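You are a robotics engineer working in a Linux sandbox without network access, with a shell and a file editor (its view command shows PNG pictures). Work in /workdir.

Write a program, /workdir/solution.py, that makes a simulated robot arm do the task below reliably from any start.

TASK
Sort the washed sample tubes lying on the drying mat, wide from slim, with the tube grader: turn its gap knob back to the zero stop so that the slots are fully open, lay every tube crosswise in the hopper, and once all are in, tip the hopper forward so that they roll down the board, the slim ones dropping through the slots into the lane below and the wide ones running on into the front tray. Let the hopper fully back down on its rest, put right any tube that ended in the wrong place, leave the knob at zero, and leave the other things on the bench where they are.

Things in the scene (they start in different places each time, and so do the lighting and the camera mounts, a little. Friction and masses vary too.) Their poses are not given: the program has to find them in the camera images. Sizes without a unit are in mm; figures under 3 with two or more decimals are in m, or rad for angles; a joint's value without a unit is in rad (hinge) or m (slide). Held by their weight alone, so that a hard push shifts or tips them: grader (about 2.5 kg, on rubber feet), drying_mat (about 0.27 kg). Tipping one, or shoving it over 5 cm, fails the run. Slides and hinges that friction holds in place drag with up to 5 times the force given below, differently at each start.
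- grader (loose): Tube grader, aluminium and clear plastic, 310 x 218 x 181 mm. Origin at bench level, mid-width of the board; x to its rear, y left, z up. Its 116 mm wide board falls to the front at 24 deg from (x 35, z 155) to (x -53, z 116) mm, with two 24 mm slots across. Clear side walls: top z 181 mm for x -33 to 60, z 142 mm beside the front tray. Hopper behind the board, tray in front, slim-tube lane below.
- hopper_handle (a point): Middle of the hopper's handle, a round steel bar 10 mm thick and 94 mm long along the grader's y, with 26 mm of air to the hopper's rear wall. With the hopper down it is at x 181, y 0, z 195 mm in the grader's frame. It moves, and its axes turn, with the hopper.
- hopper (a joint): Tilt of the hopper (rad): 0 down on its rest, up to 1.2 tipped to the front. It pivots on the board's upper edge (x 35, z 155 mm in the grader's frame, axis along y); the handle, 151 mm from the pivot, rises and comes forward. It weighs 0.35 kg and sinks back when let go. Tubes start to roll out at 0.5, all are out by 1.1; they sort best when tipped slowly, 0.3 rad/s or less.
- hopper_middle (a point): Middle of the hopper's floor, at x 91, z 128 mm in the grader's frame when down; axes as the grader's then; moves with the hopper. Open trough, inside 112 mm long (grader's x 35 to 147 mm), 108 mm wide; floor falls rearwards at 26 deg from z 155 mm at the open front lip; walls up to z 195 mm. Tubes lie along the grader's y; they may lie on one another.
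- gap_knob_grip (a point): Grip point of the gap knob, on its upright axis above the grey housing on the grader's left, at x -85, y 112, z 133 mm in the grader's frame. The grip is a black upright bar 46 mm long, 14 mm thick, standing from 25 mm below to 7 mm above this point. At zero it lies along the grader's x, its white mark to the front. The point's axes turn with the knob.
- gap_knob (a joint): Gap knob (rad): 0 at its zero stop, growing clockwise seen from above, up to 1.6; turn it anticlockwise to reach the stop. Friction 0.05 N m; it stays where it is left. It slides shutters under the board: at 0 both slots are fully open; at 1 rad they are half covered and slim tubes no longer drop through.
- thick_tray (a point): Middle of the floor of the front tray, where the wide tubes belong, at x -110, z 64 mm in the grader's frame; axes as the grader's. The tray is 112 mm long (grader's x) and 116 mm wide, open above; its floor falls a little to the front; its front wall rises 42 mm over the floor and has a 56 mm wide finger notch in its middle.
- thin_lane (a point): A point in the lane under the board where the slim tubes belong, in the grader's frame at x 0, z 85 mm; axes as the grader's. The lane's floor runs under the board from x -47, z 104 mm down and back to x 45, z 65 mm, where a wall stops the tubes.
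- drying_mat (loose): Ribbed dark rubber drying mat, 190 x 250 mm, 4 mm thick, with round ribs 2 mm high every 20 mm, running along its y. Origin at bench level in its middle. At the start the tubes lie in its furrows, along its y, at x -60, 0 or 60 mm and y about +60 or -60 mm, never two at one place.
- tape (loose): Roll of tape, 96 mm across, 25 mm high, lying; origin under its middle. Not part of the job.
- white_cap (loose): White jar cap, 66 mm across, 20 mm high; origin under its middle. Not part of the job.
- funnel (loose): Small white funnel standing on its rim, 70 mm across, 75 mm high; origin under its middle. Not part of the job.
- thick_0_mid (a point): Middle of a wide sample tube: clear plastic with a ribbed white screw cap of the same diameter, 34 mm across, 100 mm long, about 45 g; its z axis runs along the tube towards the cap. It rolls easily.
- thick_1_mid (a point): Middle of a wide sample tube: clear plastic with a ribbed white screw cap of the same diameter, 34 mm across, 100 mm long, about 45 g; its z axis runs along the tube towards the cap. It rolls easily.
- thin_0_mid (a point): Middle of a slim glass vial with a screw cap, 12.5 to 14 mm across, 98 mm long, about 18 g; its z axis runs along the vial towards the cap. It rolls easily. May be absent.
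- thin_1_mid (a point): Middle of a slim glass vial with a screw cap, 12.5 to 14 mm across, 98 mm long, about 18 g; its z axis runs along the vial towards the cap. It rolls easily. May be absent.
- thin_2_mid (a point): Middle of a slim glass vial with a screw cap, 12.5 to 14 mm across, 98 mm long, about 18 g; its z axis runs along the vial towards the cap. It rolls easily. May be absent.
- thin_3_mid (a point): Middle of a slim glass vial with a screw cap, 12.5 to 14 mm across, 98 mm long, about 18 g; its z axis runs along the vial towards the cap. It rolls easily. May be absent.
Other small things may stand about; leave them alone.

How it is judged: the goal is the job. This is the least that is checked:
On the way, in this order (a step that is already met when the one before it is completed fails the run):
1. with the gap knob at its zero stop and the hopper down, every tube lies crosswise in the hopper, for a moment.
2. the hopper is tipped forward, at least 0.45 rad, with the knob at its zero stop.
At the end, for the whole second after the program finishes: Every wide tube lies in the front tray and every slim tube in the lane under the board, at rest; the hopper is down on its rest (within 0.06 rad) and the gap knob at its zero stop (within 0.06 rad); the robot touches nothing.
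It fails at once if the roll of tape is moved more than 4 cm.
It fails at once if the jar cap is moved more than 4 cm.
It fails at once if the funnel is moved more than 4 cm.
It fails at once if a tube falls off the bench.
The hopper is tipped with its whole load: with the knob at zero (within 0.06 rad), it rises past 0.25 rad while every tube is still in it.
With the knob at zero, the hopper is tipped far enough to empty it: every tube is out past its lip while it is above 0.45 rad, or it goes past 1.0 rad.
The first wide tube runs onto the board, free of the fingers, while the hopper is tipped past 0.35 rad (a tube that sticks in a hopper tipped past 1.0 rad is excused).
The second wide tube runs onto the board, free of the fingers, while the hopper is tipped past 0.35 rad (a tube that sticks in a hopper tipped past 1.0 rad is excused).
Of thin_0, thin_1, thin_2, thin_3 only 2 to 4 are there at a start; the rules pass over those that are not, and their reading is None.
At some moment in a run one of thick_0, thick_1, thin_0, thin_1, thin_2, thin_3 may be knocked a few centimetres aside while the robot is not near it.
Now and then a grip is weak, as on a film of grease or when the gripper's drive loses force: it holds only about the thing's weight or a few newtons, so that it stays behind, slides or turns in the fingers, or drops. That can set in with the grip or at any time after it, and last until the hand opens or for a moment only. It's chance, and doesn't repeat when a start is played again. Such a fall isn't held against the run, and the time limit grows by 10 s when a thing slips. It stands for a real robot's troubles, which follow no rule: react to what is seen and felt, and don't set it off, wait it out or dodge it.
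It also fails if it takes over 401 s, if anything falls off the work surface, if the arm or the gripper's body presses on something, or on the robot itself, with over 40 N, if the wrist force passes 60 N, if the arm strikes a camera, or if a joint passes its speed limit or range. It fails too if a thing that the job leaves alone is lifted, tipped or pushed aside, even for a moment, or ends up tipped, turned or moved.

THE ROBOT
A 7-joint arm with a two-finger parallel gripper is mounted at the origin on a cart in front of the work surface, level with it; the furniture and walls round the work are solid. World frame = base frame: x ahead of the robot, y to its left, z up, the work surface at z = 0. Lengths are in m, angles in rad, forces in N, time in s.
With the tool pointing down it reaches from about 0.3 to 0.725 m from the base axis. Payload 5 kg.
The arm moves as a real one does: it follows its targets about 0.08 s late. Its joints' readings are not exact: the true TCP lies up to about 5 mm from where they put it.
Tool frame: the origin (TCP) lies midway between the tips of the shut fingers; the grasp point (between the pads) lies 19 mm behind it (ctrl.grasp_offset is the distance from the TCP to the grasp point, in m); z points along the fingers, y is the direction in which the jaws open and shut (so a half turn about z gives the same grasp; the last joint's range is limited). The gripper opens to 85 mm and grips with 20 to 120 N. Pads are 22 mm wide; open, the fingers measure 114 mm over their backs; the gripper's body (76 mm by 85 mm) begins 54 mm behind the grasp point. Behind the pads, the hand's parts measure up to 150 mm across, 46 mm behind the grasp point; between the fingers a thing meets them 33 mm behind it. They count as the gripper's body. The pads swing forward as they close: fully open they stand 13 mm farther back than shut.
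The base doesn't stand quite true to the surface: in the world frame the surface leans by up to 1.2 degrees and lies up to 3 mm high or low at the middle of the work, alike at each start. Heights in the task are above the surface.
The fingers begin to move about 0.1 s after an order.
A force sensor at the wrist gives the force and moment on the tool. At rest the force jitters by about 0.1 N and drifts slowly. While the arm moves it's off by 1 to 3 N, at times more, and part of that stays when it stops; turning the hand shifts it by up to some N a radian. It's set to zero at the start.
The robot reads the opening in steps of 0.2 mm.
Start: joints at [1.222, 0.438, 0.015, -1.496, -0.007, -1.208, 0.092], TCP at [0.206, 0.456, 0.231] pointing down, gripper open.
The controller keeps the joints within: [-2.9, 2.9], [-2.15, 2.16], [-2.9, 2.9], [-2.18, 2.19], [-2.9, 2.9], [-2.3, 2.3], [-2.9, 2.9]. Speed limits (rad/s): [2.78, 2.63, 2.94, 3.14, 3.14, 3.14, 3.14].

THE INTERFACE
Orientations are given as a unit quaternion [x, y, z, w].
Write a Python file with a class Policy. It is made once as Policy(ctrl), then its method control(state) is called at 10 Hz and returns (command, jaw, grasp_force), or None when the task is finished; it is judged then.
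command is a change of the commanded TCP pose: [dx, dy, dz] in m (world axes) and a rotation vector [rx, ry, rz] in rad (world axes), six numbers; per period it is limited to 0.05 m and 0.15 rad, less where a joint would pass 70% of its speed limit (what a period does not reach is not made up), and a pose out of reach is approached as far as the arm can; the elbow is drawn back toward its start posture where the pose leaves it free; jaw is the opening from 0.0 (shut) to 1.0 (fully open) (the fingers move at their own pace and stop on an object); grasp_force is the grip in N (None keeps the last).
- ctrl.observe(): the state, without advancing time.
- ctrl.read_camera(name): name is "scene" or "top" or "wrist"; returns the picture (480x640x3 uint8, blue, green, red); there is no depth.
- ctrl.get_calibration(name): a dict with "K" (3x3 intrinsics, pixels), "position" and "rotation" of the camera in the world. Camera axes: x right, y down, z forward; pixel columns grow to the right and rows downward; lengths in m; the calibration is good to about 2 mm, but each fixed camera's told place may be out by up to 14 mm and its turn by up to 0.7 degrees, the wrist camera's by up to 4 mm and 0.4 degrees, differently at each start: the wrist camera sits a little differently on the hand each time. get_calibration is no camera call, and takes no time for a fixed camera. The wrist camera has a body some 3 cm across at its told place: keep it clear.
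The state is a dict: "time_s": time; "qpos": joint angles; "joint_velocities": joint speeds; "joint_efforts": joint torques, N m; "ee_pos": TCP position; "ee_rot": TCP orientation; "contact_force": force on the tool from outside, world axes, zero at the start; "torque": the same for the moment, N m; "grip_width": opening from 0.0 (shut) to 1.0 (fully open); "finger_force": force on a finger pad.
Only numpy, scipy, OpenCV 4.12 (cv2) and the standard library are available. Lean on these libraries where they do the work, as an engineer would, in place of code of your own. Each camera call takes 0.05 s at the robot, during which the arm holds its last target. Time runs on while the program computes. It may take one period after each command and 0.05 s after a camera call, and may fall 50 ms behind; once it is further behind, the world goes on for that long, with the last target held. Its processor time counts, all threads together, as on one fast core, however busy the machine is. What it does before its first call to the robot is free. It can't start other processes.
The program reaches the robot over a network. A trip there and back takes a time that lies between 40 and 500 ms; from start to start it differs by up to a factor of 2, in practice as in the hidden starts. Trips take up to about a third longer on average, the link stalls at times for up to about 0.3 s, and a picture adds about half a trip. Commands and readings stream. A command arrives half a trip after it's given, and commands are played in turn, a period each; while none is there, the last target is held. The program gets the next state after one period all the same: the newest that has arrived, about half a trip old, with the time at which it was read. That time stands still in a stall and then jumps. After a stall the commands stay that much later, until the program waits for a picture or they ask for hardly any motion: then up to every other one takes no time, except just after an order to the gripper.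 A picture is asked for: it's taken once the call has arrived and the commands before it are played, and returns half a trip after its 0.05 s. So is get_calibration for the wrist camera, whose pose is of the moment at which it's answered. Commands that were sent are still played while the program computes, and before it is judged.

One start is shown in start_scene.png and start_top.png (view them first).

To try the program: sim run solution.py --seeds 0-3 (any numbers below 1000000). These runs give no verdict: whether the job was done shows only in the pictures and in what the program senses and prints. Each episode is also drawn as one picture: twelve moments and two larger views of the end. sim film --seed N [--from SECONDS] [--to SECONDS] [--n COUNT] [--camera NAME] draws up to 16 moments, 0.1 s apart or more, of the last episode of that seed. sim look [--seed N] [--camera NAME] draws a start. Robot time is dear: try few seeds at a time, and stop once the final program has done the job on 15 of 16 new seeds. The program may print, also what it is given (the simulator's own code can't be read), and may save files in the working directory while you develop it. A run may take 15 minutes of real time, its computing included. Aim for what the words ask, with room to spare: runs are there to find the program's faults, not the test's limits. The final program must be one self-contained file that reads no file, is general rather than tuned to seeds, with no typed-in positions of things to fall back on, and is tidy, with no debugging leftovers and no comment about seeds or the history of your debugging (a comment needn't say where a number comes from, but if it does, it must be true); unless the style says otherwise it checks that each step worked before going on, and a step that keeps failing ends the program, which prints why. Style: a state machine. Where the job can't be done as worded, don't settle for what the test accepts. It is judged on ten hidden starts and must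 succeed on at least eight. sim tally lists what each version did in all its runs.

View /workdir/start_scene.png

View /workdir/start_top.png

```bash
cd /workdir; ls -la; sim --help; sim run --help; sim look --help; sim film --help; nproc; python3 -c "import matplotlib; print(1)"
```

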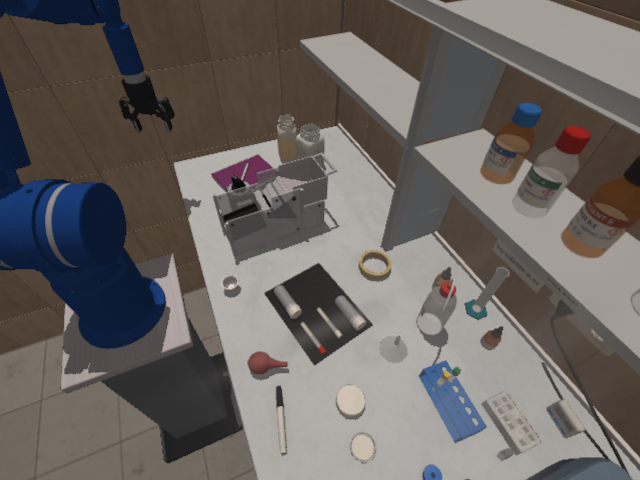

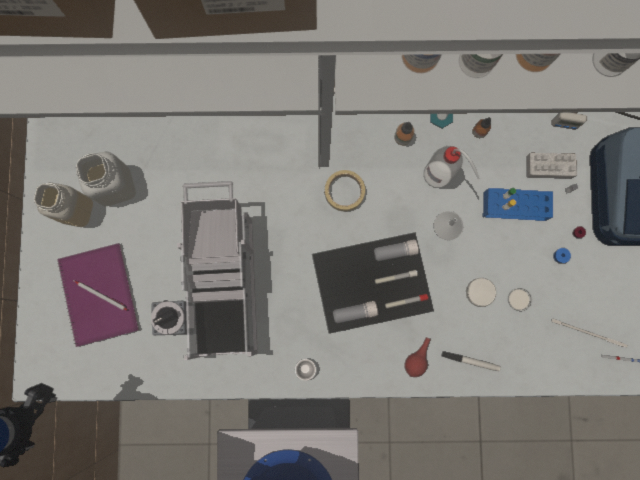

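```text
total 712
drwxr-xr-x  3 agent agent   4096 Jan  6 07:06 .
drwxr-xr-x 23 root  root    4096 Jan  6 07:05 ..
drwxr-xr-x  2 agent agent   4096 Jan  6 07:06 pics
-rw-r--r--  1 agent agent 338105 Jan  1  1970 start_scene.png
-rw-r--r--  1 agent agent 376481 Jan  1  1970 start_top.png
usage: sim [-h] {run,look,film,tally} ...

positional arguments:
  {run,look,film,tally}

options:
  -h, --help            show this help message and exit
usage: sim run [-h] [--seeds SEEDS] [--film] program

positional arguments:
  program

options:
  -h, --help     show this help message and exit
  --seeds SEEDS
  --film
usage: sim look [-h] [--seed SEED] [--camera CAMERA]

options:
  -h, --help       show this help message and exit
  --seed SEED
  --camera CAMERA
usage: sim film [-h] [--seed SEED] [--from START] [--to STOP] [--n N]
                [--camera CAMERA]

options:
  -h, --help       show this help message and exit
  --seed SEED
  --from START
  --to STOP
  --n N
  --camera CAMERA
4
Traceback (most recent call last):
  File "<string>", line 1, in <module>
    import matplotlib; print(1)
    ^^^^^^^^^^^^^^^^^
ModuleNotFoundError: No module named 'matplotlib'
```

```bash
cd /workdir; for s in 0 1 2 3 4 5 6 7; do sim look --seed $s --camera top; done; sim look --seed 0 --camera wrist; sim look --seed 0; ls pics; sim tally; python3 -c "import cv2,scipy,numpy;print(cv2.__version__,scipy.__version__,numpy.__version__)"
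```

```text
picture: /workdir/pics/look_1.png
picture: /workdir/pics/look_2.png
picture: /workdir/pics/look_3.png
picture: /workdir/pics/look_4.png
picture: /workdir/pics/look_5.png
picture: /workdir/pics/look_6.png
picture: /workdir/pics/look_7.png
picture: /workdir/pics/look_8.png
picture: /workdir/pics/look_9.png
picture: /workdir/pics/look_10.png
look_1.png
look_10.png
look_2.png
look_3.png
look_4.png
look_5.png
look_6.png
look_7.png
look_8.png
look_9.png
no runs yet
4.12.0 1.16.1 2.3.5
```

```bash
cd /workdir; python3 -c "
import cv2,numpy as np
ims=[cv2.imread(f'pics/look_{i}.png') for i in range(1,11)]
print([i.shape for i in ims])
cv2.imwrite('m1.png',np.vstack([np.hstack(ims[0:2]),np.hstack(ims[2:4])]))
cv2.imwrite('m2.png',np.vstack([np.hstack(ims[4:6]),np.hstack(ims[6:8])]))
cv2.imwrite('m3.png',np.hstack(ims[8:10]))
"
```

View /workdir/m1.png

View /workdir/m2.png

View /workdir/m3.png

```text
[(480, 640, 3), (480, 640, 3), (480, 640, 3), (480, 640, 3), (480, 640, 3), (480, 640, 3), (480, 640, 3), (480, 640, 3), (480, 640, 3), (480, 640, 3)]
```

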